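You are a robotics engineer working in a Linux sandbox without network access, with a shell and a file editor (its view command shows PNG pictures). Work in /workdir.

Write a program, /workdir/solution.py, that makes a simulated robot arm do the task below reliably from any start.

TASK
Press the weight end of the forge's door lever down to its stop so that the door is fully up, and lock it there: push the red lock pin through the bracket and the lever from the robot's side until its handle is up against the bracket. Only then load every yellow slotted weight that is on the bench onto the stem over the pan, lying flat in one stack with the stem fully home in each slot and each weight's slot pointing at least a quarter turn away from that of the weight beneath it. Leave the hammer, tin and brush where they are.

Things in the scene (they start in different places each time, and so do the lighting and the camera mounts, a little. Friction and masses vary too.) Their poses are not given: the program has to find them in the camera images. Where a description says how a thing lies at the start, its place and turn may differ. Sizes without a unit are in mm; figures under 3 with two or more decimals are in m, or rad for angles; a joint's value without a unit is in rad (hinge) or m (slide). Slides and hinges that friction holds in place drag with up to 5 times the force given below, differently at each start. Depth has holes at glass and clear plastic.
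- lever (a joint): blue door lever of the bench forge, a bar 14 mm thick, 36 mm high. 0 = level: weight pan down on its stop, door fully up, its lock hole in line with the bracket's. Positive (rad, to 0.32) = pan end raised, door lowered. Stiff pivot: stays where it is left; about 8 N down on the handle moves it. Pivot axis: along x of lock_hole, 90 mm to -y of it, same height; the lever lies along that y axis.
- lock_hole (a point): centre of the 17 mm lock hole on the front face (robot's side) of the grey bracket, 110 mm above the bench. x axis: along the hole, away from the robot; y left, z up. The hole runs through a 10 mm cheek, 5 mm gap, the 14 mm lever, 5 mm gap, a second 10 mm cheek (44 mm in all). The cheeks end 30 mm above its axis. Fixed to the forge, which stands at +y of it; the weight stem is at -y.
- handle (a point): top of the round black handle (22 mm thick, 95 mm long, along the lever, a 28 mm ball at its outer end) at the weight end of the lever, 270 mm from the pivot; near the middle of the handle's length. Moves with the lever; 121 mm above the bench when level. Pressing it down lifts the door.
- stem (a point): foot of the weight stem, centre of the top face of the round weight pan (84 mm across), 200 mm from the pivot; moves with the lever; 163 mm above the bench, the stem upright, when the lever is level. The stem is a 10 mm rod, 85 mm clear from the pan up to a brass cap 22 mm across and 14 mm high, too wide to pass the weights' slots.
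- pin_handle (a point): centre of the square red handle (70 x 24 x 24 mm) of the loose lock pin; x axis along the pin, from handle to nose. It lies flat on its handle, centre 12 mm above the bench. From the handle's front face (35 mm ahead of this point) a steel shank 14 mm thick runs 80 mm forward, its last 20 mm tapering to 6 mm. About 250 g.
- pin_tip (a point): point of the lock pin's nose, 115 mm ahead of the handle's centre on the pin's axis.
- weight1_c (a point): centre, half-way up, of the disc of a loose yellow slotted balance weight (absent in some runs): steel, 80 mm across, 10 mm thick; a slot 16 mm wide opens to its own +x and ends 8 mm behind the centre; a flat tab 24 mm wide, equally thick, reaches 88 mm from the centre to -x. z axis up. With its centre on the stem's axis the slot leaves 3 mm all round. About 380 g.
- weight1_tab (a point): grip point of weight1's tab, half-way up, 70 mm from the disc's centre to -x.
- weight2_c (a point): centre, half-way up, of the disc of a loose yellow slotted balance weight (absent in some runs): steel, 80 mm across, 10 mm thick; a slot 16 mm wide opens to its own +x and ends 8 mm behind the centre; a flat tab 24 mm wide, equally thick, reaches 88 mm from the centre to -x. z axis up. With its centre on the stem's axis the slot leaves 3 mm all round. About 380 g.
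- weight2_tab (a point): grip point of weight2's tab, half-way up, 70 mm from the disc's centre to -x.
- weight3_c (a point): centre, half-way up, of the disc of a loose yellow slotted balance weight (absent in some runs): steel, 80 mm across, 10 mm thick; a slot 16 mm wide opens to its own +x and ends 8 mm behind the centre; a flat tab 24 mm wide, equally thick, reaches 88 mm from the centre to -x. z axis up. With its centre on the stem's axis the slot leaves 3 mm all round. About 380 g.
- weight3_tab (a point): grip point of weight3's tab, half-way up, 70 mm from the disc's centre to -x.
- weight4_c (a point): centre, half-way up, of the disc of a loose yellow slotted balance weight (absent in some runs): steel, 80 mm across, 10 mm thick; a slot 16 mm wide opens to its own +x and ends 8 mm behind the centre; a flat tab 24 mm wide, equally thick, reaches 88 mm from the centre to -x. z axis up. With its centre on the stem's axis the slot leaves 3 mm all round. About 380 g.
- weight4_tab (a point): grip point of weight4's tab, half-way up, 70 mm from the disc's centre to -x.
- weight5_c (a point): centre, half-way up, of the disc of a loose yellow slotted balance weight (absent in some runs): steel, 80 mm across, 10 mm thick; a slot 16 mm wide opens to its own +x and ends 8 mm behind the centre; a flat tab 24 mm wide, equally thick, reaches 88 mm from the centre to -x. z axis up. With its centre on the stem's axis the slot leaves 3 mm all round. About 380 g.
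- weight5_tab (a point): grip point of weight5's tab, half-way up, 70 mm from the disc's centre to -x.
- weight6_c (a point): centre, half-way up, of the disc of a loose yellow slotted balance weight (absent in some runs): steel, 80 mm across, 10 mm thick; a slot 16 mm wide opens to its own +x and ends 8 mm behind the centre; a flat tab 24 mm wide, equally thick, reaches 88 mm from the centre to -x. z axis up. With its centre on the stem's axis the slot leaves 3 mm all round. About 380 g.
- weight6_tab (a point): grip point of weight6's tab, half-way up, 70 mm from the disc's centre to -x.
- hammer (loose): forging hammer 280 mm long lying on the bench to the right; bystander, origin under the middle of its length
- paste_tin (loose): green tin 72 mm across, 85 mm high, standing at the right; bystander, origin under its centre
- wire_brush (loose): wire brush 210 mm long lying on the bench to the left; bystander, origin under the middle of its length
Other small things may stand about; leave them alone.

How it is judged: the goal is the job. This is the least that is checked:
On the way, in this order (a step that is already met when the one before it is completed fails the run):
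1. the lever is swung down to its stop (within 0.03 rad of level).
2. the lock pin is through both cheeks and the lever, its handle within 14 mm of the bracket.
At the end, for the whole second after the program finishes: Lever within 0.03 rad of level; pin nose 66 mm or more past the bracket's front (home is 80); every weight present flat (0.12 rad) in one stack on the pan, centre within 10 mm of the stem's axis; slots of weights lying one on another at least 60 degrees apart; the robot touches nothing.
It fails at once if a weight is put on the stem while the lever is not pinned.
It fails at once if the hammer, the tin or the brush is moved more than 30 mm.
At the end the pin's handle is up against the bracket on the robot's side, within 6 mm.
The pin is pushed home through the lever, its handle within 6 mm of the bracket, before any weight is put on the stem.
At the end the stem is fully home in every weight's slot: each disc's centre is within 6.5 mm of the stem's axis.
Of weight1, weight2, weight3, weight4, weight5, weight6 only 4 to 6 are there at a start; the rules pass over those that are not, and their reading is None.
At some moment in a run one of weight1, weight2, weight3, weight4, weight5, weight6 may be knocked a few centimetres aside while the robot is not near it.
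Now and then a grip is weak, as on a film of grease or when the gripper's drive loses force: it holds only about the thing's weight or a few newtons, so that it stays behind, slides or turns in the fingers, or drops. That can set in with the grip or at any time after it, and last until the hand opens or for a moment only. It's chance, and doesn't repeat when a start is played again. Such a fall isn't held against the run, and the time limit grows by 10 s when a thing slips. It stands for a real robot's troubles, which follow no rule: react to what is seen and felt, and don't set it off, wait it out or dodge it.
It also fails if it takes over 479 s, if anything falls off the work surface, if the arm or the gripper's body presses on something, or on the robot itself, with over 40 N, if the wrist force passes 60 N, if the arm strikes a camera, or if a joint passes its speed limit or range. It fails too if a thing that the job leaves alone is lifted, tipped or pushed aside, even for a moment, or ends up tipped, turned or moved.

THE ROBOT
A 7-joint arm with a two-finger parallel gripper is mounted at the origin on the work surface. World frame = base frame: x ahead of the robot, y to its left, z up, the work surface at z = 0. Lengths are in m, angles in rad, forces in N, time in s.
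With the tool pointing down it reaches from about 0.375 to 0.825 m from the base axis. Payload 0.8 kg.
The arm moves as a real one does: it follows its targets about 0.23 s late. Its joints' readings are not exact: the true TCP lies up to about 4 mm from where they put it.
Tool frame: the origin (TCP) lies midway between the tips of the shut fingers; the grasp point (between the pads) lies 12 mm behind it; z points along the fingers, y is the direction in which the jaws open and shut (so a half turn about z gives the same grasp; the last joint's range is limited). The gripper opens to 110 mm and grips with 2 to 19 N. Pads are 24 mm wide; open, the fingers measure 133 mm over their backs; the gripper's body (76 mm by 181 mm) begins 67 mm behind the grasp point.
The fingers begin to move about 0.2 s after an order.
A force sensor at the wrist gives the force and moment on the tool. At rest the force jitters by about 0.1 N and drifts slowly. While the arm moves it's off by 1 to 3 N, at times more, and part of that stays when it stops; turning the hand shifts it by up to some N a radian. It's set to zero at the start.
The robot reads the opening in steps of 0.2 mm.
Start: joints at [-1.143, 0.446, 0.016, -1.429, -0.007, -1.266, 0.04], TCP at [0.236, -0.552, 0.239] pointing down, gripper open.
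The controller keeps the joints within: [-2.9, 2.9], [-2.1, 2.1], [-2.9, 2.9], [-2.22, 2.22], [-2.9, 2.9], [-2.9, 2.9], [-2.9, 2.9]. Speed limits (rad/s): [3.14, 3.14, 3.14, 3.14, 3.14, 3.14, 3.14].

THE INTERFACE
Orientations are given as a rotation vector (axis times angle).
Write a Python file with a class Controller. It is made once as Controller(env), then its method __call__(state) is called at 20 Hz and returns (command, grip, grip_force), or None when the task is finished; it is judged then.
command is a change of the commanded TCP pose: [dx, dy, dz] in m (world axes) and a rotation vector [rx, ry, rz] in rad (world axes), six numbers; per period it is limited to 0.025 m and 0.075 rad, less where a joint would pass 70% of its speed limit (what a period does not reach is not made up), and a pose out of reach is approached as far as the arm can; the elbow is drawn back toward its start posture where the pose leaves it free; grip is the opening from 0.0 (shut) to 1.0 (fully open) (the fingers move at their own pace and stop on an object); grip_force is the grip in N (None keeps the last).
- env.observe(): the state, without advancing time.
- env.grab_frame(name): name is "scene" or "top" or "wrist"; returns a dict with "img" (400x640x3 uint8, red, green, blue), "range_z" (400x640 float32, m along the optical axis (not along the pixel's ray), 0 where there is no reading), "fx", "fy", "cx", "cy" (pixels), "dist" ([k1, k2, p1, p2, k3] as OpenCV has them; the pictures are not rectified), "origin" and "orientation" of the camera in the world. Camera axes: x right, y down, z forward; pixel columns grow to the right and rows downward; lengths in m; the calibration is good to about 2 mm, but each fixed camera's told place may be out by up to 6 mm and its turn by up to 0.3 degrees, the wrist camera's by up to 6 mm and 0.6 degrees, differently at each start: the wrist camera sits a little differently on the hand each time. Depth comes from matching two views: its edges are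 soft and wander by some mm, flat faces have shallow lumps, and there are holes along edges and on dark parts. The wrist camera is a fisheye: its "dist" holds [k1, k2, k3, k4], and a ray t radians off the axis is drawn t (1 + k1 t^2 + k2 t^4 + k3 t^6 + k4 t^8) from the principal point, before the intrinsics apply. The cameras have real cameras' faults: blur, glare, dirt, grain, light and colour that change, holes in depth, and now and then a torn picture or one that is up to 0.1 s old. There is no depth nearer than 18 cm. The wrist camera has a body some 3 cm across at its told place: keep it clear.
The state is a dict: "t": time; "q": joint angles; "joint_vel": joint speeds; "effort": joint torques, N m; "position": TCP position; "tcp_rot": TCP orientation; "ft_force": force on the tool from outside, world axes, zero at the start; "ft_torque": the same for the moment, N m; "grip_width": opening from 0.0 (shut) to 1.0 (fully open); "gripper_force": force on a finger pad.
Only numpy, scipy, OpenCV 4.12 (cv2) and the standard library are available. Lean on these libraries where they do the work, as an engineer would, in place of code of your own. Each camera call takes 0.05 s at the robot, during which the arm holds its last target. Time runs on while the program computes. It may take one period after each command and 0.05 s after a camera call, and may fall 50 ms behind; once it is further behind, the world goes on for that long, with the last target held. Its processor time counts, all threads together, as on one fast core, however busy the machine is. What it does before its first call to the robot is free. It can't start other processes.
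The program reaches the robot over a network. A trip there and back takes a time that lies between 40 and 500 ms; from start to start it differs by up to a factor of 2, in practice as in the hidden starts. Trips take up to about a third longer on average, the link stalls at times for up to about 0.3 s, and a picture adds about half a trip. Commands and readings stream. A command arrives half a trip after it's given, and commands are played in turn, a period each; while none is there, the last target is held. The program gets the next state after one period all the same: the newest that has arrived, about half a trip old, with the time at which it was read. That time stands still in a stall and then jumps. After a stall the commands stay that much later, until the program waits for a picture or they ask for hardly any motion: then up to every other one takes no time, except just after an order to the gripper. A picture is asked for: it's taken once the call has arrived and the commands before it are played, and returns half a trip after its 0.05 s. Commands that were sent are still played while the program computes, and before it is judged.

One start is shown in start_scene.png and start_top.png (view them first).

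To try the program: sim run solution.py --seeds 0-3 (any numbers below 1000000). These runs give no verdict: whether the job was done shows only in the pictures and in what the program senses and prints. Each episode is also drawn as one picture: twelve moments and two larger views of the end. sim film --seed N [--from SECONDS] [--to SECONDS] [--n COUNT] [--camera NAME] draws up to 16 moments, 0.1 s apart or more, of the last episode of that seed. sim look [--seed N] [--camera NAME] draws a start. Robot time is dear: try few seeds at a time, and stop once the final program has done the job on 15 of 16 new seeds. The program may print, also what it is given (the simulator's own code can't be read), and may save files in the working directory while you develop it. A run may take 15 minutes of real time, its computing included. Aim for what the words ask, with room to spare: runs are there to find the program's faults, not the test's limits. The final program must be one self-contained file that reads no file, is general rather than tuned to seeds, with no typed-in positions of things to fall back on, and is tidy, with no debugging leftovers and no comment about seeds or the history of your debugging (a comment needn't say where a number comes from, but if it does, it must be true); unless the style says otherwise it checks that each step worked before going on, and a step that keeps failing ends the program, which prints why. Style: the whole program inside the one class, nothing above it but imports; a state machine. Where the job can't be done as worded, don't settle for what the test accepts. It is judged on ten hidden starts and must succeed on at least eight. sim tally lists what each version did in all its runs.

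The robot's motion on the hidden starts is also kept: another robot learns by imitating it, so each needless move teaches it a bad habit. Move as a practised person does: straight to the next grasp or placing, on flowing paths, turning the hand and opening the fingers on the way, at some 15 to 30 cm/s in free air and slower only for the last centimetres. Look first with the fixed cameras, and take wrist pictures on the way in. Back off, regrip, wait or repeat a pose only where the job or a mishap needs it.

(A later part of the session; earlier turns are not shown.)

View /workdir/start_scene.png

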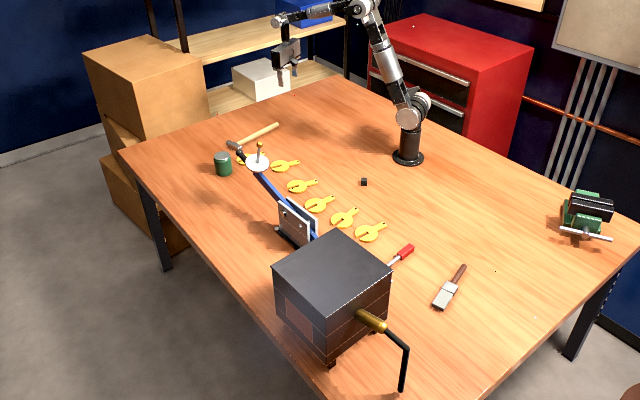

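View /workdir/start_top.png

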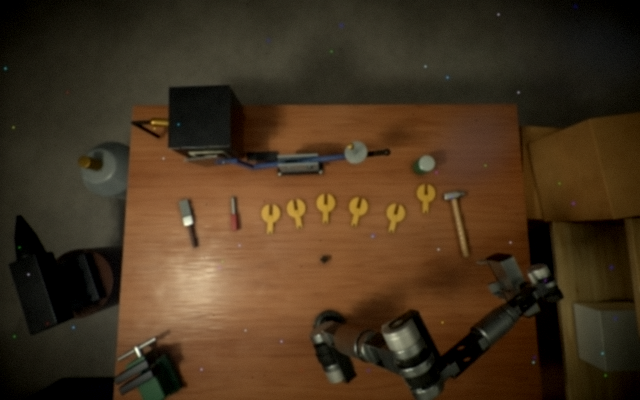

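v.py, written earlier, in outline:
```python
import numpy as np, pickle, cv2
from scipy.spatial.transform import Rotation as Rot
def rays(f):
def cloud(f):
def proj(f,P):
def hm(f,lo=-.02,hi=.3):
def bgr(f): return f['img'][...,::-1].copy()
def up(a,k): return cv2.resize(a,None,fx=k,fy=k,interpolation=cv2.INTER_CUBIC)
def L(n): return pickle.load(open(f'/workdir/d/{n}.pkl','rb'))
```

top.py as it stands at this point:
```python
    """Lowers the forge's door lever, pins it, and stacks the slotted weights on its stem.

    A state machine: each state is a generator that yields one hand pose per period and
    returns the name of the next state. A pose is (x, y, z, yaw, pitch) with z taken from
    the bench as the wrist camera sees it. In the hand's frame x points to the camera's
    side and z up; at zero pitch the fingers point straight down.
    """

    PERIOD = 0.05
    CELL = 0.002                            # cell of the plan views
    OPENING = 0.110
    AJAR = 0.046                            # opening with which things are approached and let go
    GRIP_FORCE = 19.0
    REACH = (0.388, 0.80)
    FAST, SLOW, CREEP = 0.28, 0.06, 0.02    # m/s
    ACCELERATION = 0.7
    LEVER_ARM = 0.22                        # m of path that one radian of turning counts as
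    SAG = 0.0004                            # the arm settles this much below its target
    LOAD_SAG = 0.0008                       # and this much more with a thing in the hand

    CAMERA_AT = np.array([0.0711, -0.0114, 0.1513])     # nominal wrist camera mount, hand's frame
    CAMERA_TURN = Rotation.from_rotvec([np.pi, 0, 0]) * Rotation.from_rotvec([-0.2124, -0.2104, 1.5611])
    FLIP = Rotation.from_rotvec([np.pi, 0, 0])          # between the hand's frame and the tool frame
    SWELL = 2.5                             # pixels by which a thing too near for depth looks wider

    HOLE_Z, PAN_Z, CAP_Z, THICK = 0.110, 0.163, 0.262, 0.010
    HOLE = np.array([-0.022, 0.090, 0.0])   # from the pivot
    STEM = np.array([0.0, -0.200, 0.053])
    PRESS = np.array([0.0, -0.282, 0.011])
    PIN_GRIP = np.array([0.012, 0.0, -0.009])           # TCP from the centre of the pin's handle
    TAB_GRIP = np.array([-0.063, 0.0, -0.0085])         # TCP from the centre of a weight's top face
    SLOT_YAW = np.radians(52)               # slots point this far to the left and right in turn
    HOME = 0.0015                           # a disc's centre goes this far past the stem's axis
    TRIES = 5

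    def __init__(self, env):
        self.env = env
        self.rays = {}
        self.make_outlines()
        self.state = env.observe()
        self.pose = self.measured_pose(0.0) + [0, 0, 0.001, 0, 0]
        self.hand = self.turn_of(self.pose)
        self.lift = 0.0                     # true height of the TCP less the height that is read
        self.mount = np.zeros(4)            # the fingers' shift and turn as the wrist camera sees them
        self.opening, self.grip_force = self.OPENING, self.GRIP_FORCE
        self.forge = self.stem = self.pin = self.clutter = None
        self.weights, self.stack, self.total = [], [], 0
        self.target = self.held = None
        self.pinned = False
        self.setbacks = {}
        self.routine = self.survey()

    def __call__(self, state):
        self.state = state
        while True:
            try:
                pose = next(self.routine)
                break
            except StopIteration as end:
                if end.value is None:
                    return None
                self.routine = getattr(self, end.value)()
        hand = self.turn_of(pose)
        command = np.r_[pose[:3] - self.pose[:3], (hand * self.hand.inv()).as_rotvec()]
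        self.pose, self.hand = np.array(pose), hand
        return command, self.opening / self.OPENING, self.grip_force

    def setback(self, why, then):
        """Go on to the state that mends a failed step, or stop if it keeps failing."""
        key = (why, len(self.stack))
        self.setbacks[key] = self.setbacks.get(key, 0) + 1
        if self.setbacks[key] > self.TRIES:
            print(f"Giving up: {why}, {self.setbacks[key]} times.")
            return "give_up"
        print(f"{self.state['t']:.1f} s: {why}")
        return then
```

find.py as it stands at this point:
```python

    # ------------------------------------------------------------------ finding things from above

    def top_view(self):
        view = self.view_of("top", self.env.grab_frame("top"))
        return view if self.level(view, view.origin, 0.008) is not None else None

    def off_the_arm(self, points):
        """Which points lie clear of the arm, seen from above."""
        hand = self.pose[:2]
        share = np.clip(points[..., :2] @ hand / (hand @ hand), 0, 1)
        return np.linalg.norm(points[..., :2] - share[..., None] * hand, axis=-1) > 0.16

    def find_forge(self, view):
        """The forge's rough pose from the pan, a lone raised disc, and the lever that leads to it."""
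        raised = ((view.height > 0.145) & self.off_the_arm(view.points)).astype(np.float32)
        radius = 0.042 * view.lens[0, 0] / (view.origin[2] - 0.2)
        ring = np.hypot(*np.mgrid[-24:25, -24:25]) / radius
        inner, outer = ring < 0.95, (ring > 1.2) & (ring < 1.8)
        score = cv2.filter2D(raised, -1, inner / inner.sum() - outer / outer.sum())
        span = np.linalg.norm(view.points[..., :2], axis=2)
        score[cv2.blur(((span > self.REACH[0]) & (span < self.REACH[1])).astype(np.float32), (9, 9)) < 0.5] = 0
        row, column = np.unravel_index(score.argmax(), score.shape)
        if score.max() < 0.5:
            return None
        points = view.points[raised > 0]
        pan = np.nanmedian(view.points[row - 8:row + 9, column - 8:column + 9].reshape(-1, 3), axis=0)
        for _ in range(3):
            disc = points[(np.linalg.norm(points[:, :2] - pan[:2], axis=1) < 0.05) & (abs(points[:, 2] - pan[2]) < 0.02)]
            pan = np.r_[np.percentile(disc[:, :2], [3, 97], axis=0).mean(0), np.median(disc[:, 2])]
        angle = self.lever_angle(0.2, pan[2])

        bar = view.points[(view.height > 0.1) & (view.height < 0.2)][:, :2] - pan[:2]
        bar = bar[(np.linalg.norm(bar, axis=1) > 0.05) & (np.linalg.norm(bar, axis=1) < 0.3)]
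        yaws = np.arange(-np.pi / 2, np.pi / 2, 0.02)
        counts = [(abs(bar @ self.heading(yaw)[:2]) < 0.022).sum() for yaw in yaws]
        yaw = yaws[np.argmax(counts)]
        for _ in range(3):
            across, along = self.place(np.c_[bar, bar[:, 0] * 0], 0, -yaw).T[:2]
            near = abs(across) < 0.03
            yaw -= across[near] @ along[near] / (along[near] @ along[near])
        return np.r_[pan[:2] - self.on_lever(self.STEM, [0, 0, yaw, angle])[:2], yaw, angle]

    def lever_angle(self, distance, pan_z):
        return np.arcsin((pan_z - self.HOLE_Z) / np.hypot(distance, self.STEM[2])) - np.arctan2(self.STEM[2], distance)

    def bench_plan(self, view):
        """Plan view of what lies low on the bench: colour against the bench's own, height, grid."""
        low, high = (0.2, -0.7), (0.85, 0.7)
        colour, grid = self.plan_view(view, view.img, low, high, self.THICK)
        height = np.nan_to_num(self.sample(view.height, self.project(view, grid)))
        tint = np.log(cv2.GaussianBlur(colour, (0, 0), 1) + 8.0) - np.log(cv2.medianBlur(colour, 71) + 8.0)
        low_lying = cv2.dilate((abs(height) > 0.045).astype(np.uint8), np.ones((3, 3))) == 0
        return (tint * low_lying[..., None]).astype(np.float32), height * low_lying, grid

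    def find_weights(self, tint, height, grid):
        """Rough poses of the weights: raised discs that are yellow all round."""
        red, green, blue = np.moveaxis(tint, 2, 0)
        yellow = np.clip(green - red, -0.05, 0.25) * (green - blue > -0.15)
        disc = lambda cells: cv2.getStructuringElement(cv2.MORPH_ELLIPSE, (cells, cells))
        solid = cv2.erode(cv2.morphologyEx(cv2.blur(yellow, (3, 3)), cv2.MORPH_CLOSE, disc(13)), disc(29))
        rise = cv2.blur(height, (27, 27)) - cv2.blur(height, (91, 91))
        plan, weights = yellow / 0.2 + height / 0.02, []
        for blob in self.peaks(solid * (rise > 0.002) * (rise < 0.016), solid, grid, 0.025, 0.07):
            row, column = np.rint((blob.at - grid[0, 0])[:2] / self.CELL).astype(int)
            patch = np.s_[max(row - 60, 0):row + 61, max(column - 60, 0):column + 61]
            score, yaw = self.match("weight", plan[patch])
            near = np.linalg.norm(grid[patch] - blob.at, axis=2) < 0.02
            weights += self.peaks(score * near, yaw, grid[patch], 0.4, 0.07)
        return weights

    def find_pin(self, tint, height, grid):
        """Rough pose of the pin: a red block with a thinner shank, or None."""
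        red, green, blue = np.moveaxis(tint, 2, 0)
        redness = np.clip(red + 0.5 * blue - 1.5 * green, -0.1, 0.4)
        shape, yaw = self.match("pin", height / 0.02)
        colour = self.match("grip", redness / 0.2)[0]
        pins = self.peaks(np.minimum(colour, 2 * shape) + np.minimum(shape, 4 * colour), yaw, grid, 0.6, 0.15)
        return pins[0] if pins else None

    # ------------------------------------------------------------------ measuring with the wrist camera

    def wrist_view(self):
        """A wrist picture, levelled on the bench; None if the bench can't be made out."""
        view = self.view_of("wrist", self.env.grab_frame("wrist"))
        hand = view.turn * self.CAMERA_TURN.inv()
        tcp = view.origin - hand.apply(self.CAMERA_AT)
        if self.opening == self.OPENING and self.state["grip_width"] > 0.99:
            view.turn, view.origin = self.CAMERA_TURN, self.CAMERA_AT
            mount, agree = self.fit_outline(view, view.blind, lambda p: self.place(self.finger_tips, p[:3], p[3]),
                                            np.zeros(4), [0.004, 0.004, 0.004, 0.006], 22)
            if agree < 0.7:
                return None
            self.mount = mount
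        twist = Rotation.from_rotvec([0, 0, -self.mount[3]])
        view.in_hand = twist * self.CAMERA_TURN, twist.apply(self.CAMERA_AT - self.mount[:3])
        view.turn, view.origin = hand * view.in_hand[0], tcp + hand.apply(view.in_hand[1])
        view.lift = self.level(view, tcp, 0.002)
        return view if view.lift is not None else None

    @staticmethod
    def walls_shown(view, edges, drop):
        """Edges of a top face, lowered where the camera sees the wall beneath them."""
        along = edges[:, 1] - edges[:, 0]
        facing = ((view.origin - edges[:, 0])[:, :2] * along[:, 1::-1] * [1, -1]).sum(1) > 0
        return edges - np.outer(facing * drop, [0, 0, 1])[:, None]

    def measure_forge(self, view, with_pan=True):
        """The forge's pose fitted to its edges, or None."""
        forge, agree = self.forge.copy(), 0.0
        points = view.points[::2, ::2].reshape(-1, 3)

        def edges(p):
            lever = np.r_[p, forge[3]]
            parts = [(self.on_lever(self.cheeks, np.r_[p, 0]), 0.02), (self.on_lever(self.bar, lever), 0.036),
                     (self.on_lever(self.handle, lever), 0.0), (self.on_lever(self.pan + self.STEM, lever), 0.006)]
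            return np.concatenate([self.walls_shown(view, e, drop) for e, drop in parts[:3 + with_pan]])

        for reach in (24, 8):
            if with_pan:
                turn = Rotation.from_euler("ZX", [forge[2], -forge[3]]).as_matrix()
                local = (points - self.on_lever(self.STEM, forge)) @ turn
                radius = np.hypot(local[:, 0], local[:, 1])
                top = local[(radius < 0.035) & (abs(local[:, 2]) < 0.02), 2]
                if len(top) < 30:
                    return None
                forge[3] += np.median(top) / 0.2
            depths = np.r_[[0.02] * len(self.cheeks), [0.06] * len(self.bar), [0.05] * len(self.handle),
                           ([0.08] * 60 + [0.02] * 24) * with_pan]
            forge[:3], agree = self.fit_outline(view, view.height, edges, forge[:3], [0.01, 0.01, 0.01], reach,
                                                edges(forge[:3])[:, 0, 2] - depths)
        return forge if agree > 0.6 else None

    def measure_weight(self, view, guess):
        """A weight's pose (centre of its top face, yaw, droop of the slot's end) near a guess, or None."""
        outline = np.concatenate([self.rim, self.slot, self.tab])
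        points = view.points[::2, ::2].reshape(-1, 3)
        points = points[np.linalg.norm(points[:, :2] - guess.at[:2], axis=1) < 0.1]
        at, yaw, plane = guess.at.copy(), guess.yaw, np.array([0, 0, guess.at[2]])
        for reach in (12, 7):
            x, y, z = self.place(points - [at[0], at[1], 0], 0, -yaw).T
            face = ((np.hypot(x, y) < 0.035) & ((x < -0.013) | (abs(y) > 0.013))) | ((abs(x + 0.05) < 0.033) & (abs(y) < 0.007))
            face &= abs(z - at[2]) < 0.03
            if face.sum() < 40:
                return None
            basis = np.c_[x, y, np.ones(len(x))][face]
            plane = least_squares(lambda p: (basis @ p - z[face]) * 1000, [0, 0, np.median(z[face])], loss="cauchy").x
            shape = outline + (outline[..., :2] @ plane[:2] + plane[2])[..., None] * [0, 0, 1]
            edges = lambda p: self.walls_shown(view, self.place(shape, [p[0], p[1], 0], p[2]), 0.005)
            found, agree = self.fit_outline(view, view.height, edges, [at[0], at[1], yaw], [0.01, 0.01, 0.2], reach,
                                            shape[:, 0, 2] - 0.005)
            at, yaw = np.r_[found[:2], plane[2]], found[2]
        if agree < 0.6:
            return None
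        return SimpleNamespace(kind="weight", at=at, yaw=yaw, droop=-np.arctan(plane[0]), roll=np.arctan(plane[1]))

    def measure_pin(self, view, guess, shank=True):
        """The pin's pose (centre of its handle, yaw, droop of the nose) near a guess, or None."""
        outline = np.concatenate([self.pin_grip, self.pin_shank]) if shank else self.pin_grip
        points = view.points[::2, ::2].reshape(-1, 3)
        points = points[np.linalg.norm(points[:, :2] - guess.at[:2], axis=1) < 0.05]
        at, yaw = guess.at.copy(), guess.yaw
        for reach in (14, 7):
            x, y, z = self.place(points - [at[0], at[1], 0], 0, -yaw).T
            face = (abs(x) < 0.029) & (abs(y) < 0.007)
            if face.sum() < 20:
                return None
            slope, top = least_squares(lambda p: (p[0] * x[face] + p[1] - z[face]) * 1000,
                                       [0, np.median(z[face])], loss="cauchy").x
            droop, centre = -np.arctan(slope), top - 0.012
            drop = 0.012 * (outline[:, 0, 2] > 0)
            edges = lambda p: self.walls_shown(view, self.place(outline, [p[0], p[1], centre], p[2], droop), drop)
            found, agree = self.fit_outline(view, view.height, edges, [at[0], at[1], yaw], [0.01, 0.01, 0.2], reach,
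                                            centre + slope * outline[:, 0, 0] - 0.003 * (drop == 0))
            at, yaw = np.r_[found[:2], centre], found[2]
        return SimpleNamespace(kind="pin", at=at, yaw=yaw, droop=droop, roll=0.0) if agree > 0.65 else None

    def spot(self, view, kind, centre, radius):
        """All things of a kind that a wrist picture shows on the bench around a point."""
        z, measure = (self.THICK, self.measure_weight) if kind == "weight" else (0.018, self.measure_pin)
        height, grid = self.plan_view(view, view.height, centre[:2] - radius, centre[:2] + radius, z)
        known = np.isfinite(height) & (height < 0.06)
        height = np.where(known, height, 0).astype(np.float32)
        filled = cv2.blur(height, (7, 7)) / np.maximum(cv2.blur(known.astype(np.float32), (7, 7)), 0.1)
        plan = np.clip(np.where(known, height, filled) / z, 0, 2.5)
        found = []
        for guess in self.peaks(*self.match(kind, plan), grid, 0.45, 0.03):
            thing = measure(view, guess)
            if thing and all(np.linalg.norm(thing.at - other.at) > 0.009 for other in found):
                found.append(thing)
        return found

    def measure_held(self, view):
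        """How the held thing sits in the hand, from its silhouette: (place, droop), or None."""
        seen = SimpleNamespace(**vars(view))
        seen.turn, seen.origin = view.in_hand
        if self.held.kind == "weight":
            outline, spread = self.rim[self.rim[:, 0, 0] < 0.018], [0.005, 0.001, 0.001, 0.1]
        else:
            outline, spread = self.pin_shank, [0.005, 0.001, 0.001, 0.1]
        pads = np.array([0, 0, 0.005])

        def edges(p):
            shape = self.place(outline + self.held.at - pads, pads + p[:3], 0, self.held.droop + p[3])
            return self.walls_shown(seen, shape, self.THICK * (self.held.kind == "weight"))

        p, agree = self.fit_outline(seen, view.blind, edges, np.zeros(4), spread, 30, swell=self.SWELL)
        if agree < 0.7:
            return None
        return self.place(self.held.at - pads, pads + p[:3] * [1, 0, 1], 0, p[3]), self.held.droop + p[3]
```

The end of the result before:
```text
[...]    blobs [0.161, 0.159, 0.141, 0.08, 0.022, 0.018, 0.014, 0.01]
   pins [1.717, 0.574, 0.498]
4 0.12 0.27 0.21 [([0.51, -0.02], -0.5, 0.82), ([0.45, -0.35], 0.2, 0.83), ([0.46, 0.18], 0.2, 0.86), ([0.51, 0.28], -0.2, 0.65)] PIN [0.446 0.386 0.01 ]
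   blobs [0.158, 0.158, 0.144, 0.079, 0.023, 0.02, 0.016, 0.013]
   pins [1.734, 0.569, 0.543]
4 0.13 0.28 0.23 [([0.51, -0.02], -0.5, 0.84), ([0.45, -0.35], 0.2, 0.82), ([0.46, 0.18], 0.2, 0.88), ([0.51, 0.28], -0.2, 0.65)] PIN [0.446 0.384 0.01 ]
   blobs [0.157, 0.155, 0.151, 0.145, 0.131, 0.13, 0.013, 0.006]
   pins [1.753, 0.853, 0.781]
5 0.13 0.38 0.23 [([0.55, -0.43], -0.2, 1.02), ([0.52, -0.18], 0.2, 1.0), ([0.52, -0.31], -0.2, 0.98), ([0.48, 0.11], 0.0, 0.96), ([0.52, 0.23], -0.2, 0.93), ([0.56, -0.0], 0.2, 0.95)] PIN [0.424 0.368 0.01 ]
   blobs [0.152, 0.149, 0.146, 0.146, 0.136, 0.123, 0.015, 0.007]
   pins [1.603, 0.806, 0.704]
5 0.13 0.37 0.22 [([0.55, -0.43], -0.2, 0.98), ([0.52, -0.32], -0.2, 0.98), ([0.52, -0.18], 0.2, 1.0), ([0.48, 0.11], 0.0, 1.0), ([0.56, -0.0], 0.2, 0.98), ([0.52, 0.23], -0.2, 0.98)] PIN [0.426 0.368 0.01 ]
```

```bash
cd /workdir; sed -i 's/solid, grid, 0.025, 0.07/solid, grid, 0.04, 0.07/' find.py; sed -i '/BSpline/d' head.py
cat > mot.py <<'E'

    # ------------------------------------------------------------------ motion

    def turn_of(self, pose):
        return Rotation.from_euler("ZY", pose[3:]) * self.FLIP

    def measured_pose(self, near_yaw):
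        yaw, pitch, _ = (Rotation.from_rotvec(self.state["tcp_rot"]) * self.FLIP).as_euler("ZYX")
        return np.r_[self.state["position"] + [0, 0, self.lift], near_yaw + self.wrap(yaw - near_yaw), pitch]

    def pose_at(self, at, yaw, pitch=0.0):
        """A pose, with the yaw kept within the last joint's range."""
        bearing = np.arctan2(at[1], at[0])
        return np.r_[at, bearing + np.clip(self.wrap(yaw - bearing), -2.8, 2.8), pitch]

    def holding_at(self, at, yaw, droop=0.0):
        """The pose that puts the held thing at a place."""
        pitch = droop - self.held.droop
        return self.pose_at(at - self.place(self.held.at, 0, yaw, pitch) + [0, 0, self.SAG], yaw, pitch)

    @staticmethod
    def shifted(pose, offset):
        return pose + np.r_[offset, 0, 0]

    def curve(self, legs):
        """Poses and speeds along legs (end pose, speed, rounding of the corner at its end)."""
        scale = np.r_[1, 1, 1, self.LEVER_ARM, self.LEVER_ARM]
        knots = np.array([self.pose] + [leg[0] for leg in legs]) * scale
        lengths = np.linalg.norm(np.diff(knots, axis=0), axis=1) + 1e-9
        poses, speeds, start = [], [], knots[0]
        for i, (_, speed, rounding) in enumerate(legs):
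            corner = before = after = knots[i + 1]
            if i + 1 < len(legs):
                back = min(rounding, lengths[i] * (0.5 if i else 0.8))
                ahead = min(rounding, lengths[i + 1] * (0.5 if i + 2 < len(legs) else 0.8))
                before = corner + (knots[i] - corner) * back / lengths[i]
                after = corner + (knots[i + 2] - corner) * ahead / lengths[i + 1]
            u = np.linspace(0, 1, 41)[1:, None]
            poses += [start + (before - start) * u, (1 - u) ** 2 * before + 2 * u * (1 - u) * corner + u ** 2 * after]
            speeds += [np.full(40, speed), np.linspace(speed, legs[min(i + 1, len(legs) - 1)][1], 40)]
            start = after
        poses, speeds = np.vstack([knots[0], *poses]), np.r_[0, np.concatenate(speeds)]
        run = np.r_[0, np.cumsum(np.linalg.norm(np.diff(poses, axis=0), axis=1))]
        even = np.linspace(0, run[-1], max(int(run[-1] / 0.001), 4))
        return np.c_[tuple(np.interp(even, run, p) for p in poses.T)] / scale, np.interp(even, run, speeds), even[1]

    def timed(self, legs):
        """One pose per period along the legs, from rest to rest."""
        poses, speeds, step = self.curve(legs)
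        if step < 1e-6:
            return poses[-1:]
        bend = np.linalg.norm(np.diff(poses[:, :3], 2, axis=0), axis=1) / step ** 2
        squared = np.r_[0, np.minimum(speeds[1:-1] ** 2, 1.5 * self.ACCELERATION / (bend + 1e-6)), 0]
        ramp = 2 * self.ACCELERATION * step * np.arange(len(squared))
        squared = np.minimum.accumulate(squared - ramp) + ramp
        speeds = np.sqrt(np.maximum(np.minimum.accumulate((squared + ramp)[::-1])[::-1] - ramp, 0))
        times = np.r_[0, np.cumsum(2 * step / (speeds[1:] + speeds[:-1]))]
        ticks = np.arange(0, times[-1] + 3 * self.PERIOD, self.PERIOD)
        return np.c_[tuple(np.convolve(np.interp(ticks - self.PERIOD, times, p), [0.25, 0.5, 0.25], "valid")
                           for p in poses.T)].tolist() + [poses[-1]]

    def move(self, *legs, limit=20.0):
        """Follow the legs. Returns None, or "blocked" or "lost" if that ended the move early."""
        start = self.state["ft_force"] if self.rest_force is None else self.rest_force
        step = np.zeros(5)
        for pose in self.timed(legs):
            if np.linalg.norm(self.state["ft_force"] - start) > limit:
                yield from self.give_way()
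                return "blocked"
            if self.held and self.state["grip_width"] * self.OPENING < 0.015:
                for share in (0.75, 0.5, 0.25):
                    yield self.pose + share * step
                return "lost"
            step = pose - self.pose
            yield np.array(pose)
        return None

    def hold(self, periods):
        for _ in range(periods):
            yield self.pose

    def give_way(self):
        """Bring the target back to where the arm is, so that it stops pressing."""
        here = self.measured_pose(self.pose[3])
        gap = here - self.pose
        steps = int(max(np.linalg.norm(gap[:3]) / 0.012, np.linalg.norm(gap[3:]) / 0.05)) + 1
        yield from np.linspace(self.pose, here, steps + 1)[1:]
        yield from self.hold(20)

    def look(self, settle=5):
        """Let the arm catch up, take a wrist picture, and learn the hand's true height from it."""
        yield from self.hold(settle)
        for _ in range(3):
            view = self.wrist_view()
            if view is not None:
                if settle:
                    self.pose[2] += view.lift - self.lift
                    self.lift = view.lift
                return view
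            yield self.pose
        return None

    # ------------------------------------------------------------------ keeping clear

    def obstacles(self):
        """Points on the lever, the bracket, the stack and whatever else stands tall."""
        line = lambda *corners: self.polyline(np.array(corners) / 1000, 0.012)[:, 0]
        ring = self.arc(0.042, 0, 2 * np.pi, count=20)[:, 0]
        parts = [line((-8, 250, 18), (-8, -330, 18), (-8, -330, -18), (-8, 250, -18)), ring + self.STEM,
                 line((0, -200, 50), (0, -200, 150)), ring / 3.8 + self.STEM + [0, 0, 0.099], ring / 3.8 + self.STEM + [0, 0, 0.085]]
        fixed = [line((-24, -35, z), (-24, 125, z), (24, 125, z), (24, -35, z), (-24, -35, z)) for z in range(-90, 31, 20)]
        if self.pinned:
            fixed += [line((-22, 78, z), (-92, 78, z), (-92, 102, z), (-22, 102, z)) for z in (-12, 12)]
        points = [self.on_lever(np.vstack(parts), self.forge), self.on_lever(np.vstack(fixed), self.forge * [1, 1, 1, 0])]
        points += [self.place(np.vstack([ring, self.tab[::2, 0]]), weight.at, weight.yaw) for weight in self.stack]
        return np.vstack(points + [self.clutter])

    def clearance(self, poses, points, opening=None):
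        """Least distance from the points to the hand, and to what it holds, at any of the poses."""
        half = (opening or max(self.opening, 0.024)) / 2
        boxes = [((-0.012, half, 0), (0.012, half + 0.011, 0.08)), ((-0.012, -half - 0.011, 0), (0.012, -half, 0.08)),
                 ((-0.038, -0.091, 0.079), (0.038, 0.091, 0.4)), ((0.038, -0.03, 0.132), (0.09, 0.008, 0.2))]
        if self.held:
            sizes = {"weight": [((-0.04, -0.022, -0.01), (0.04, 0.022, 0)), ((-0.022, -0.04, -0.01), (0.022, 0.04, 0))],
                     "pin": [((-0.035, -0.012, -0.012), (0.115, 0.012, 0.012))]}[self.held.kind]
            for box in sizes:
                corners = self.place(box, self.held.at, 0, self.held.droop)
                boxes.append((corners.min(0), corners.max(0)))
        boxes, poses = np.array(boxes), np.atleast_2d(poses)
        turns = Rotation.from_euler("ZY", poses[:, 3:]).as_matrix()
        local = (points[None] - poses[:, None, :3]) @ turns
        local = local[(abs(local[..., :2]) < 0.14).all(2) & (local[..., 2] > -0.06)]
        beyond = abs(local[:, None] - boxes.mean(1)) - (boxes[:, 1] - boxes[:, 0]) / 2
        distance = np.linalg.norm(np.maximum(beyond, 0), axis=2) + np.minimum(beyond.max(2), 0)
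        return distance.min(initial=0.03)

    def route(self, goal, leave=(0, 0, 0), arrive=(0, 0, 0)):
        """Legs of the shortest clear way to a goal, setting off and coming in along the given offsets."""
        first, last = self.shifted(self.pose, leave), self.shifted(goal, arrive)
        ways = [[]]
        for share in (0.1, 0.5, 0.9):
            for rise in (None, 0.0, 0.06, 0.14):
                for back in (0.0, 0.04, 0.08):
                    via = first + share * (last - first)
                    span = np.linalg.norm(via[:2])
                    via[:2] *= max(span - back, self.REACH[0] + 0.02) / span
                    via[2] = via[2] if rise is None else max(first[2], last[2]) + rise
                    ways.append([via])
        ways.sort(key=lambda way: np.linalg.norm(np.diff([first, *way, last], axis=0)[:, :3], axis=1).sum())
        points = self.obstacles()
        wanted = min(0.02, self.clearance([self.pose, goal], points) - 0.002)
        best = (-np.inf, None)
        for way in ways:
            corners = [first] * bool(np.any(leave)) + way + [last] * bool(np.any(arrive)) + [goal]
            legs = [(corner, self.FAST, 0.09) for corner in corners]
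            poses = self.curve(legs)[0][::15]
            inside = self.REACH[0] - 0.1 * np.maximum(poses[:, 2] - 0.05, 0) - np.linalg.norm(poses[:, :2], axis=1)
            margin = self.clearance(poses, points) - max(inside.max() - max(inside[0], inside[-1], 0), 0)
            best = max(best, (margin, legs), key=lambda option: option[0])
            if margin >= wanted:
                break
        return best[1]

    def choose_grasp(self, thing, view):
        """The most upright grasp with room for the hand: (pose, the thing in the hand, opening), or None."""
        seen = view.points[::3, ::3].reshape(-1, 3)
        seen = seen[(np.linalg.norm(seen[:, :2] - thing.at[:2], axis=1) < 0.13) & (seen[:, 2] > 0.006) & (seen[:, 2] < 0.045)]
        own = self.place(seen - thing.at, 0, -thing.yaw)
        seen = seen[(abs(own[:, 1]) > 0.0155) | (own[:, 0] < -0.092)]
        tall = self.obstacles()
        grip = self.TAB_GRIP if thing.kind == "weight" else self.PIN_GRIP
        for lean in (0.0, -0.3, -0.55):
            for shift in (0.0, -0.012):
                for opening in (self.AJAR, 0.034):
                    offset = grip + [shift, 0, 0.012 * abs(np.sin(lean))]
                    pose = self.pose_at(self.place(offset, thing.at, thing.yaw, thing.droop), thing.yaw, thing.droop + lean)
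                    pose[2] = max(pose[2], 0.0015 + 0.012 * abs(np.sin(pose[4]))) + self.SAG
                    way_in = [self.shifted(pose, self.place([0, 0, up], 0, *pose[3:])) for up in (0, 0.02, 0.04, 0.06)]
                    if self.clearance(way_in, tall, opening) > 0.006 and self.clearance(pose, seen, opening) > 0.001:
                        turn = Rotation.from_euler("ZY", [thing.yaw, pose[4]])
                        at = turn.inv().apply(thing.at - pose[:3] + [0, 0, self.SAG]) * [1, 0, 1]
                        return pose, SimpleNamespace(kind=thing.kind, at=at, droop=-lean), opening
        return None

    def grasp(self, pose, held, opening):
        """Come down along the fingers and shut them. Returns what went wrong, if anything."""
        self.opening = opening
        up = self.place([0, 0, 1], 0, *pose[3:])
        far = np.linalg.norm((self.pose - pose)[:2]) > 0.04 and self.pose[2] > pose[2] + 0.08
        legs = self.route(self.shifted(pose, 0.06 * up)) if far else []
        trouble = yield from self.move(*legs, (self.shifted(pose, 0.035 * up), self.FAST, 0.02),
                                       (self.shifted(pose, 0.015 * up), self.FAST, 0.0), (pose, self.SLOW, 0), limit=12)
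        if trouble:
            return trouble
        self.opening = 0.0
        yield from self.hold(9)
        self.held = held
        return None

    def let_go(self):
        self.held, self.opening = None, self.AJAR
        yield from self.hold(6)
E
cat > sta.py <<'E'

    # ------------------------------------------------------------------ states: the lever

    def survey(self):
        """Find the forge, the pin and the weights with the top camera."""
        view = self.top_view()
        self.forge = view and self.find_forge(view)
        if self.forge is None:
            yield self.pose
            return self.setback("the forge is not to be seen", "survey")
        plan = self.bench_plan(view)
        self.weights, self.pin = self.find_weights(*plan), self.find_pin(*plan)
        self.total = max(len(self.weights), self.FEWEST)
        tall = cv2.medianBlur(np.nan_to_num(view.height), 3) > 0.03
        points = view.points[tall & self.off_the_arm(view.points) & (view.height < 0.4)]
        across, along, _ = self.place(points - np.r_[self.forge[:2], 0], 0, -self.forge[2]).T
        points = points[((abs(across - 0.02) > 0.08) | (abs(along + 0.06) > 0.28)) & (np.linalg.norm(points, axis=1) < 0.95)]
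        self.clutter = points[np.unique(np.rint(points / 0.016), axis=0, return_index=True)[1]]
        return "sight_handle"

    def over_handle(self, angle, height=0.0):
        at = self.on_lever(self.PRESS, np.r_[self.forge[:3], angle])
        return self.pose_at(at + [0, 0, height + 0.012 * np.sin(angle)], self.forge[2] - np.pi / 2)

    def sight_handle(self):
        """Measure the lever from above its handle."""
        yield from self.move(*self.route(self.over_handle(self.forge[3], 0.125)))
        view = yield from self.look()
        forge = view and self.measure_forge(view)
        if forge is None:
            return self.setback("the lever's handle is not to be seen", "sight_handle")
        self.forge = forge
        return "press_lever"

    def press_lever(self):
        """Press the handle along its arc with the shut fingers until the stop is felt."""
        self.opening = 0.0
        zero, radius = self.state["ft_force"][2], -self.PRESS[1]
        angle, stop = self.forge[3] + 0.01 / radius, self.over_handle(0.0)[2]
        legs = self.timed([(self.over_handle(angle, 0.015), 0.15, 0), (self.over_handle(angle), self.SLOW, 0)])
        yield from (pose for pose in legs if pose[2] > legs[-1][2] + 0.001)
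        drag = 0.0
        while angle > -0.03 / radius:
            push, above = self.state["ft_force"][2] - zero, self.measured_pose(0.0)[2] - stop
            if above > 0.002:
                drag = push
            if push > 48 or (above < 0.002 and push > max(drag, 3.0) + 4):
                break
            creep = np.interp(drag, [20, 40], [0.006, 0.002])
            angle -= np.clip(4 * (angle * radius + drag / 5000), creep, self.SLOW) * self.PERIOD / radius
            yield self.over_handle(max(angle, 0), min(angle, 0) * radius)
        self.forge[3] = 0.0
        return "check_lever"

    def check_lever(self):
        """On the way to the pin, measure the hole and the stem and see that the lever is level."""
        spot = lambda x, y, z: self.on_lever([x, y, z - self.HOLE_Z], self.forge)
        legs = [(self.pose_at(spot(-0.07, -0.07, 0.27), self.forge[2]), self.FAST, 0)]
        if self.pose[2] < 0.2:
            legs = [(self.over_handle(0.0, 0.07), self.FAST, 0.04),
                    (self.pose_at(spot(-0.08, -0.25, 0.265), self.forge[2] - 1.05), self.FAST, 0.07)] + legs
        yield from self.move(*legs, limit=58)
        self.opening = self.AJAR
        view = yield from self.look(7)
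        forge = view and self.measure_forge(view)
        if forge is None:
            return self.setback("the bracket is not to be seen", "check_lever")
        self.forge, self.stem = forge, self.on_lever(self.STEM, forge)
        if forge[3] > 0.012:
            return self.setback("the lever is not down", "sight_handle")
        return "fetch_pin"

    # ------------------------------------------------------------------ states: the pin

    def pin_out(self, gap):
        """Centre of the pin's handle when its face is this far from the bracket."""
        return self.on_lever(self.HOLE - [0.035 + gap, 0, 0], self.forge * [1, 1, 1, 0])

    def over(self, thing, grip, height):
        """The pose from which a thing is looked at on the way in."""
        at = self.place([grip[0] + 0.008, 0, 0], thing.at, thing.yaw)
        at[:2] *= np.clip(np.linalg.norm(at[:2]), *self.REACH) / np.linalg.norm(at[:2])
        pose, points = self.pose_at(np.r_[at[:2], height], thing.yaw), self.obstacles()
        while self.clearance(pose, points) < 0.02 and pose[2] < 0.3:
            pose[2] += 0.02
        return pose

    def fetch_pin(self):
        if self.pin is None:
            return "search"
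        self.opening = self.AJAR
        yield from self.move(*self.route(self.over(self.pin, self.PIN_GRIP, 0.13)))
        view = yield from self.look()
        found = self.spot(view, "pin", self.pin.at, 0.09) if view else []
        if not found:
            self.last_seen, self.pin = self.pin.at, None
            return self.setback("the pin is not where it was", "search")
        self.pin = found[0]
        grasp = self.choose_grasp(self.pin, view)
        if grasp is None:
            return self.setback("no room to grasp the pin", "fetch_pin")
        if (yield from self.grasp(*grasp)):
            return self.setback("the fingers met something beside the pin", "back_off")
        return "carry_pin"

    def carry_pin(self):
        """Bring the pin's nose before the hole and see that the pin still sits right."""
        goal = self.holding_at(self.pin_out(0.100), self.forge[2])
        trouble = yield from self.move(*self.route(goal, (0, 0, 0.05), -0.02 * self.heading(self.forge[2])))
        return (yield from self.check_grip(trouble, "insert_pin"))

    def insert_pin(self):
        at = lambda gap: self.holding_at(self.pin_out(gap) + [0, 0, self.LOAD_SAG], self.forge[2])
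        trouble = yield from self.move((at(0.092), self.SLOW, 0.003), (at(0.082), self.SLOW, 0), (at(0.07), self.CREEP, 0),
                                       (at(0.008), self.SLOW, 0), (at(-0.001), self.CREEP, 0), limit=22)
        if trouble == "blocked" and np.linalg.norm((self.pose - at(0))[:3]) > 0.01:
            yield from self.move((at(0.100), self.SLOW, 0), limit=55)
            return self.setback("the pin does not go in", "lay_down")
        yield from self.let_go()
        return "check_pin"

    def check_pin(self):
        """From above the bracket, see that the handle is up against it; if not, grip it again and push."""
        above = self.pose_at(self.pin_out(-0.005) + [0, 0, 0.085], self.forge[2])
        yield from self.move((above, self.FAST, 0), limit=55)
        view = yield from self.look()
        if view is None:
            return self.setback("the bracket is not to be seen", "check_pin")
        points = self.place(view.points[::2, ::2].reshape(-1, 3) - self.pin_out(0), 0, -self.forge[2])
        points = points[(abs(points[:, 1]) < 0.012) & (abs(points[:, 2]) < 0.04) & (abs(points[:, 0] + 0.06) < 0.085)]
        if len(points) < 100:
            self.last_seen, self.pin = self.pin_out(0.03), None
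            return self.setback("the pin is not in the bracket", "search")
        guess = SimpleNamespace(at=self.pin_out(-0.035 - np.percentile(points[:, 0], 2)), yaw=self.forge[2])
        pin = self.measure_pin(view, guess, shank=False)
        if pin is None:
            return self.setback("the pin's handle can't be measured", "check_pin")
        gap = (self.pin_out(0) - pin.at) @ self.heading(self.forge[2])
        if gap < 0.003:
            self.pinned = True
            return "fetch_weight"
        pin.at -= max(0.0, 0.004 - gap) * self.heading(self.forge[2])
        pose = self.pose_at(self.place(self.PIN_GRIP * [0, 0, 1], pin.at, pin.yaw, pin.droop), pin.yaw, pin.droop)
        if not (yield from self.grasp(pose, SimpleNamespace(kind="pin", at=-self.PIN_GRIP * [0, 0, 1], droop=0.0), self.AJAR)):
            at = lambda gap: self.holding_at(self.pin_out(gap), self.forge[2])
            yield from self.move((at(gap), self.CREEP, 0), (at(-0.003), self.CREEP, 0), limit=30)
        yield from self.let_go()
        return self.setback(f"the pin was not home", "check_pin")

    # ------------------------------------------------------------------ states: the weights

    def note_weights(self, found):
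        """Put newly seen weights on the list, in place of older sightings of them."""
        self.weights = found + [old for old in self.weights
                                if all(np.linalg.norm(old.at[:2] - new.at[:2]) > 0.04 for new in found)]

    def fetch_weight(self):
        """Pick up the weight nearest to the stem, so that the growing stack overhangs none."""
        if not self.weights:
            return "search" if len(self.stack) < self.total else "check_bench"
        self.weights.sort(key=lambda w: np.linalg.norm(w.at[:2] - self.stem[:2]) + getattr(w, "put_off", 0))
        guess = self.weights.pop(0)
        self.opening = self.AJAR
        yield from self.move(*self.route(self.over(guess, self.TAB_GRIP, 0.14)))
        view = yield from self.look()
        found = self.spot(view, "weight", guess.at, 0.11) if view else []
        if not found:
            self.last_seen = guess.at
            return self.setback("a weight is not where it was", "search")
        found.sort(key=lambda w: np.linalg.norm(w.at[:2] - guess.at[:2]) - 20 * max(w.at[2] - 0.012, 0))
        self.note_weights(found)
        grasp = self.choose_grasp(found[0], view)
        if grasp is None:
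            found[0].put_off = 1.0
            return self.setback("no room to grasp a weight", "fetch_weight")
        if (yield from self.grasp(*grasp)):
            return self.setback("the fingers met something beside a weight", "back_off")
        self.target = self.weights.pop(0)
        return "carry_weight"

    def slot_yaw(self):
        """Where the next slot is to point: to the other side than the last, at first away from the weight."""
        if self.stack:
            side = -np.sign(self.wrap(self.stack[-1].yaw - self.forge[2]))
        else:
            side = np.copysign(1, self.place(self.stem - self.target.at, 0, -self.forge[2])[1])
        return self.forge[2] + side * self.SLOT_YAW

    def weight_at(self, short, hover):
        """The pose that holds the weight this far short of the stem's axis and this far above its bed."""
        yaw = self.slot_yaw()
        top = self.PAN_Z + (len(self.stack) + 1) * self.THICK + hover
        return self.holding_at(np.r_[self.stem[:2], top] - short * self.heading(yaw), yaw)

    def carry_weight(self):
        """Bring the slot's mouth before the stem and see how the weight sits in the fingers."""
        goal = self.weight_at(0.066, 0.016)
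        trouble = yield from self.move(*self.route(goal, (0, 0, 0.05), -0.025 * self.heading(goal[3])))
        return (yield from self.check_grip(trouble, "load_weight"))

    def load_weight(self):
        at = self.weight_at
        trouble = yield from self.move((at(0.054, 0.011), self.SLOW, 0.004), (at(0.046, 0.01), self.SLOW, 0),
                                       (at(0.037, 0.009), 1.5 * self.CREEP, 0), (at(0.006, 0.007), self.SLOW, 0.002),
                                       (at(-self.HOME, 0.005), 2 * self.CREEP, 0.003), (at(-self.HOME, 0.0), self.CREEP, 0),
                                       limit=15)
        if trouble == "blocked" and np.linalg.norm((self.pose - at(0, 0))[:2]) > 0.01:
            yield from self.move((at(0.066, 0.016), self.SLOW, 0), limit=55)
            return self.setback("the weight does not go on", "lay_down")
        yield from self.let_go()
        return "check_stack"

    def check_stack(self):
        """From just above, see that the weight lies flat, home and turned enough; if not, seat it again."""
        yaw, top = self.slot_yaw(), self.PAN_Z + (len(self.stack) + 1) * self.THICK
        above = self.pose_at(np.r_[self.stem[:2], top + 0.06] + self.TAB_GRIP[0] * self.heading(yaw), yaw)
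        yield from self.move((above, self.FAST, 0), limit=55)
        view = yield from self.look()
        if view is None:
            return self.setback("the stack is not to be seen", "check_stack")
        cap = self.arc(0.011, 0, 2 * np.pi, self.CAP_Z)
        axis, agree = self.fit_outline(view, view.blind, lambda p: cap + [p[0], p[1], 0], self.stem[:2],
                                       [0.004, 0.004], 20, swell=self.SWELL)
        if agree > 0.8:
            self.stem[:2] += 0.6 * (axis - self.stem[:2])
        else:
            axis = self.stem[:2]
        weight = self.measure_weight(view, SimpleNamespace(at=np.r_[axis, top], yaw=yaw))
        if weight is None or weight.at[2] < top - 0.005:
            self.last_seen = self.pose[:3]
            return self.setback("the weight is not on the stack", "search")
        along, across, _ = self.place(weight.at - np.r_[axis, 0], 0, -weight.yaw)
        turned = not self.stack or abs(self.wrap(weight.yaw - self.stack[-1].yaw)) > np.pi / 2
        flat = weight.at[2] < top + 0.004 and np.hypot(weight.droop, weight.roll) < 0.06
        if along > -0.002 and np.hypot(along, across) < 0.0048 and turned and flat:
            self.stack.append(weight)
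            return "fetch_weight"
        pose = self.pose_at(self.place(self.TAB_GRIP, weight.at, weight.yaw, weight.droop), weight.yaw, weight.droop)
        if not (yield from self.grasp(pose, SimpleNamespace(kind="weight", at=-self.TAB_GRIP, droop=0.0), self.AJAR)):
            yield from self.move((self.shifted(self.pose, [0, 0, 0.004]), self.CREEP, 0.002),
                                 (self.weight_at(-self.HOME, 0.004), 2 * self.CREEP, 0.002),
                                 (self.weight_at(-self.HOME, 0.0), self.CREEP, 0), limit=15)
        yield from self.let_go()
        return self.setback("the weight was not seated", "check_stack")

    def check_bench(self):
        """See that no weight is left."""
        view = self.top_view()
        self.weights = self.find_weights(*self.bench_plan(view)) if view else []
        yield self.pose
        if self.weights:
            return self.setback("there is another weight", "fetch_weight")
        print(f"Done: lever pinned, {len(self.stack)} weights on the stem.")
        return None

    # ------------------------------------------------------------------ states: mishaps

    def check_grip(self, trouble, then):
        """After a carry: go on if the thing sits well enough in the fingers, else mend the grip."""
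        kind = self.held.kind
        view = None if trouble else (yield from self.look(0))
        if trouble == "lost" or self.env.observe()["grip_width"] * self.OPENING < 0.015:
            self.held, self.pin, self.last_seen = None, None, self.measured_pose(0.0)[:3]
            return self.setback(f"the {kind} slipped out", "search")
        seat = view and self.measure_held(view)
        if seat is None or abs(seat[1] - self.held.droop) > 0.25:
            return self.setback(f"the {kind} does not sit right in the fingers", "lay_down")
        self.held.at, self.held.droop = seat
        return then

    def lay_down(self):
        yield self.pose
        return "give_up"

    def search(self):
        yield self.pose
        return "give_up"

    def back_off(self):
        """Lift the open fingers clear, to look again."""
        yield from self.move((self.shifted(self.pose, [0, 0, 0.06]), self.FAST, 0), limit=55)
        return "fetch_weight" if self.pinned else "fetch_pin"

    def give_up(self):
        yield from self.hold(2)
        return None
E
python3 - <<'E'
s=open('top.py').read()
s=s.replace("""        self.pose = self.measured_pose(0.0) + [0, 0, 0.001, 0, 0]
        self.hand = self.turn_of(self.pose)
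        self.lift = 0.0                     # true height of the TCP less the height that is read
""","""        self.lift = 0.0                     # true height of the TCP less the height that is read
        self.pose = self.measured_pose(0.0) + [0, 0, 0.0012, 0, 0]
        self.hand = self.turn_of(self.pose)
""").replace("    TRIES = 5","    FEWEST = 4                              # weights on the bench at a start\n    TRIES = 5").replace("self.target = self.held = None","self.target = self.held = self.last_seen = None")
open('top.py','w').write(s)
s=open('mot.py').read()
s=s.replace('self.state["ft_force"] if self.rest_force is None else self.rest_force','self.state["ft_force"]')
open('mot.py','w').write(s)
E
cat > dbg.py <<'E'


import pickle, time, zlib, os
Base = Controller
class Controller(Base):
    def __init__(s, env):
        s.log=[]; s.fr=[]; s.tag='survey'; g=env.grab_frame
        class E:
            def observe(_): return env.observe()
            def grab_frame(_,n):
                f=g(n); k=dict(f,cam=n,tag=s.tag,t=s.state['t'],pose=s.pose.copy(),forge=None if s.forge is None else s.forge.copy(),mount=s.mount.copy(),stem=None if s.stem is None else s.stem.copy(),held=s.held and dict(vars(s.held)),st=s.state); s.fr.append(k); return f
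        Base.__init__(s,E())
        for n in 'sight_handle press_lever check_lever fetch_pin carry_pin insert_pin check_pin fetch_weight carry_weight load_weight check_stack check_bench lay_down search back_off give_up drag'.split():
            if hasattr(s,n): s.w(n)
    def w(s,n):
        f=getattr(s,n)
        def g():
            s.tag=n; return f()
        setattr(s,n,g)
    def P(s,*a): s.notes=getattr(s,'notes',[])+[' '.join(str(x) for x in ('%.1f'%s.state['t'],s.tag)+a)]
    def setback(s,why,then): s.P('SETBACK',why,then); return Base.setback(s,why,then)
    def measure_forge(s,v,*a):
        r=Base.measure_forge(s,v,*a); s.P('forge',s.forge.round(4),None if r is None else r.round(4),'mount',(s.mount*1e3).round(1),'lift',round(v.lift*1e3,1)); return r
    def measure_held(s,v):
        r=Base.measure_held(s,v); s.P('held',r and (((r[0]-s.held.at)*1e3).round(1),round(r[1],3)),'w',round(s.state['grip_width']*110,1)); return r
    def measure_pin(s,v,g,shank=True):
        r=Base.measure_pin(s,v,g,shank)
        if not shank: s.P('pin',r and (s.place(r.at-s.pin_out(0),0,-s.forge[2])*1e3).round(1),r and (round(r.yaw-s.forge[2],3),round(r.droop,3)))
        return r
    def fit_outline(s,v,field,o,g,*a,**k):
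        r=Base.fit_outline(s,v,field,o,g,*a,**k)
        if len(g)==2: s.axis=r[0]; s.P('cap-stem',((r[0]-g)*1e3).round(1),round(r[1],2),'lift',round(v.lift*1e3,1))
        return r
    def measure_weight(s,v,g):
        r=Base.measure_weight(s,v,g)
        if s.tag=='check_stack': s.P('STACK',r and (s.place(r.at-np.r_[s.axis,0],0,-r.yaw)*1e3).round(1),r and np.round([np.degrees(r.yaw-s.forge[2]),r.droop,r.roll],3))
        return r
    def choose_grasp(s,t,v):
        r=Base.choose_grasp(s,t,v); s.P('grasp',t.at.round(3),np.round([t.yaw,t.droop,t.roll],2),r and (r[0].round(3),r[2]),'lift',round(v.lift*1e3,1)); return r
    def __call__(s,st):
        try: r=Base.__call__(s,st)
        except Exception:
            import traceback; traceback.print_exc(); print(traceback.format_exc()); r=None
        s.log.append(dict(st,pose=s.pose.copy(),tag=s.tag,open=s.opening,lift=s.lift))
        if r is None:
            name='r%04x'%(zlib.crc32(np.array(s.fr[0]['origin']).round(4).tobytes())&0xffff)
            print('log',name)
            open(f'/workdir/d/{name}.txt','w').write('\n'.join(getattr(s,'notes',[]))+'\n')
            for f in s.fr: f['range_z']=f['range_z'].astype(np.float32)
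            pickle.dump(dict(log=s.log,fr=s.fr),open(f'/workdir/d/{name}.pkl','wb'))
        return r
E
cat > mk.sh <<'E'
cd /workdir; cat head.py top.py vis.py find.py mot.py sta.py > solution.py; cat solution.py dbg.py > dev.py
E
cat > fake.py <<'E'
from v import *
exec(open('solution.py').read())
import time
d=L('start3'); ex=L('ex1')
class Env:
    def observe(s): return dict(d['st'])
    def grab_frame(s,n): return d['top'] if n=='top' else ex['fr'][2]
c=Controller(Env()); st=dict(d['st'])
for i in range(140):
    t=time.time(); r=c(st); t=time.time()-t
    if i%6==0 or t>.03: print(i,c.pose,np.linalg.norm(r[0][:3])*20,round(t,3))
print(len(c.clutter))
E
sh mk.sh; python3 fake.py
```

```text
0 [ 0.2359 -0.5512  0.239  -1.1672  0.0015] 0.004594572643920627 0.873
6 [ 0.259  -0.5311  0.2439 -1.1953  0.0014] 0.18882632876119385 0.0
12 [ 0.3176 -0.4802  0.2562 -1.2661  0.0012] 0.2746527389834413 0.0
18 [ 0.379  -0.4268  0.2692 -1.3403  0.001 ] 0.2746527389834397 0.0
24 [ 0.4404 -0.3734  0.2822 -1.4146  0.0007] 0.2746527389834413 0.0
30 [ 0.5018 -0.32    0.2951 -1.4888  0.0005] 0.27465273898344206 0.0
36 [ 0.5632 -0.2666  0.3081 -1.5631  0.0003] 0.2746527389834423 0.0
42 [ 0.6206 -0.2167  0.3202 -1.6326  0.0001] 0.21001177931523843 0.0
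48 [ 0.641  -0.1989  0.3245 -1.6573  0.    ] 0.014172417610418266 0.0
54 [ 0.6411 -0.1989  0.3245 -1.6574  0.    ] 0.0 0.0
55 [ 0.6411 -0.1989  0.3233 -1.6574  0.    ] 0.004716124372387658 0.073
60 [ 0.6403 -0.1982  0.3021 -1.6584  0.    ] 0.14232811885180485 0.0
66 [ 0.6386 -0.1968  0.2572 -1.6606  0.    ] 0.14999133575002507 0.0
72 [ 0.6374 -0.1958  0.2222 -1.6622  0.    ] 0.06507401265865376 0.0
78 [ 0.6372 -0.1988  0.2019 -1.6622  0.    ] 0.06237209203185366 0.0
84 [ 0.6367 -0.2038  0.1839 -1.6622  0.    ] 0.06245511438688209 0.0
90 [ 0.6363 -0.2078  0.1656 -1.6622  0.    ] 0.06251997004294706 0.0
96 [ 0.6361 -0.2107  0.147  -1.6622  0.    ] 0.06256566130495611 0.0
102 [ 0.6359 -0.2123  0.1297 -1.6622  0.    ] 0.04351684604879237 0.0
108 [ 0.6359 -0.2127  0.1233 -1.6622  0.    ] 0.011408600984783959 0.0
114 [ 0.6359 -0.2127  0.1212 -1.6622  0.    ] 0.006259683446006641 0.0
120 [ 0.6359 -0.2128  0.1194 -1.6622  0.    ] 0.006000000000000172 0.0
126 [ 0.6359 -0.2128  0.1176 -1.6622  0.    ] 0.006000000000000172 0.0
132 [ 0.6359 -0.2128  0.1158 -1.6622  0.    ] 0.005999999999999894 0.0
138 [ 0.6359 -0.2128  0.114  -1.6622  0.    ] 0.006000000000000172 0.0
1018
```

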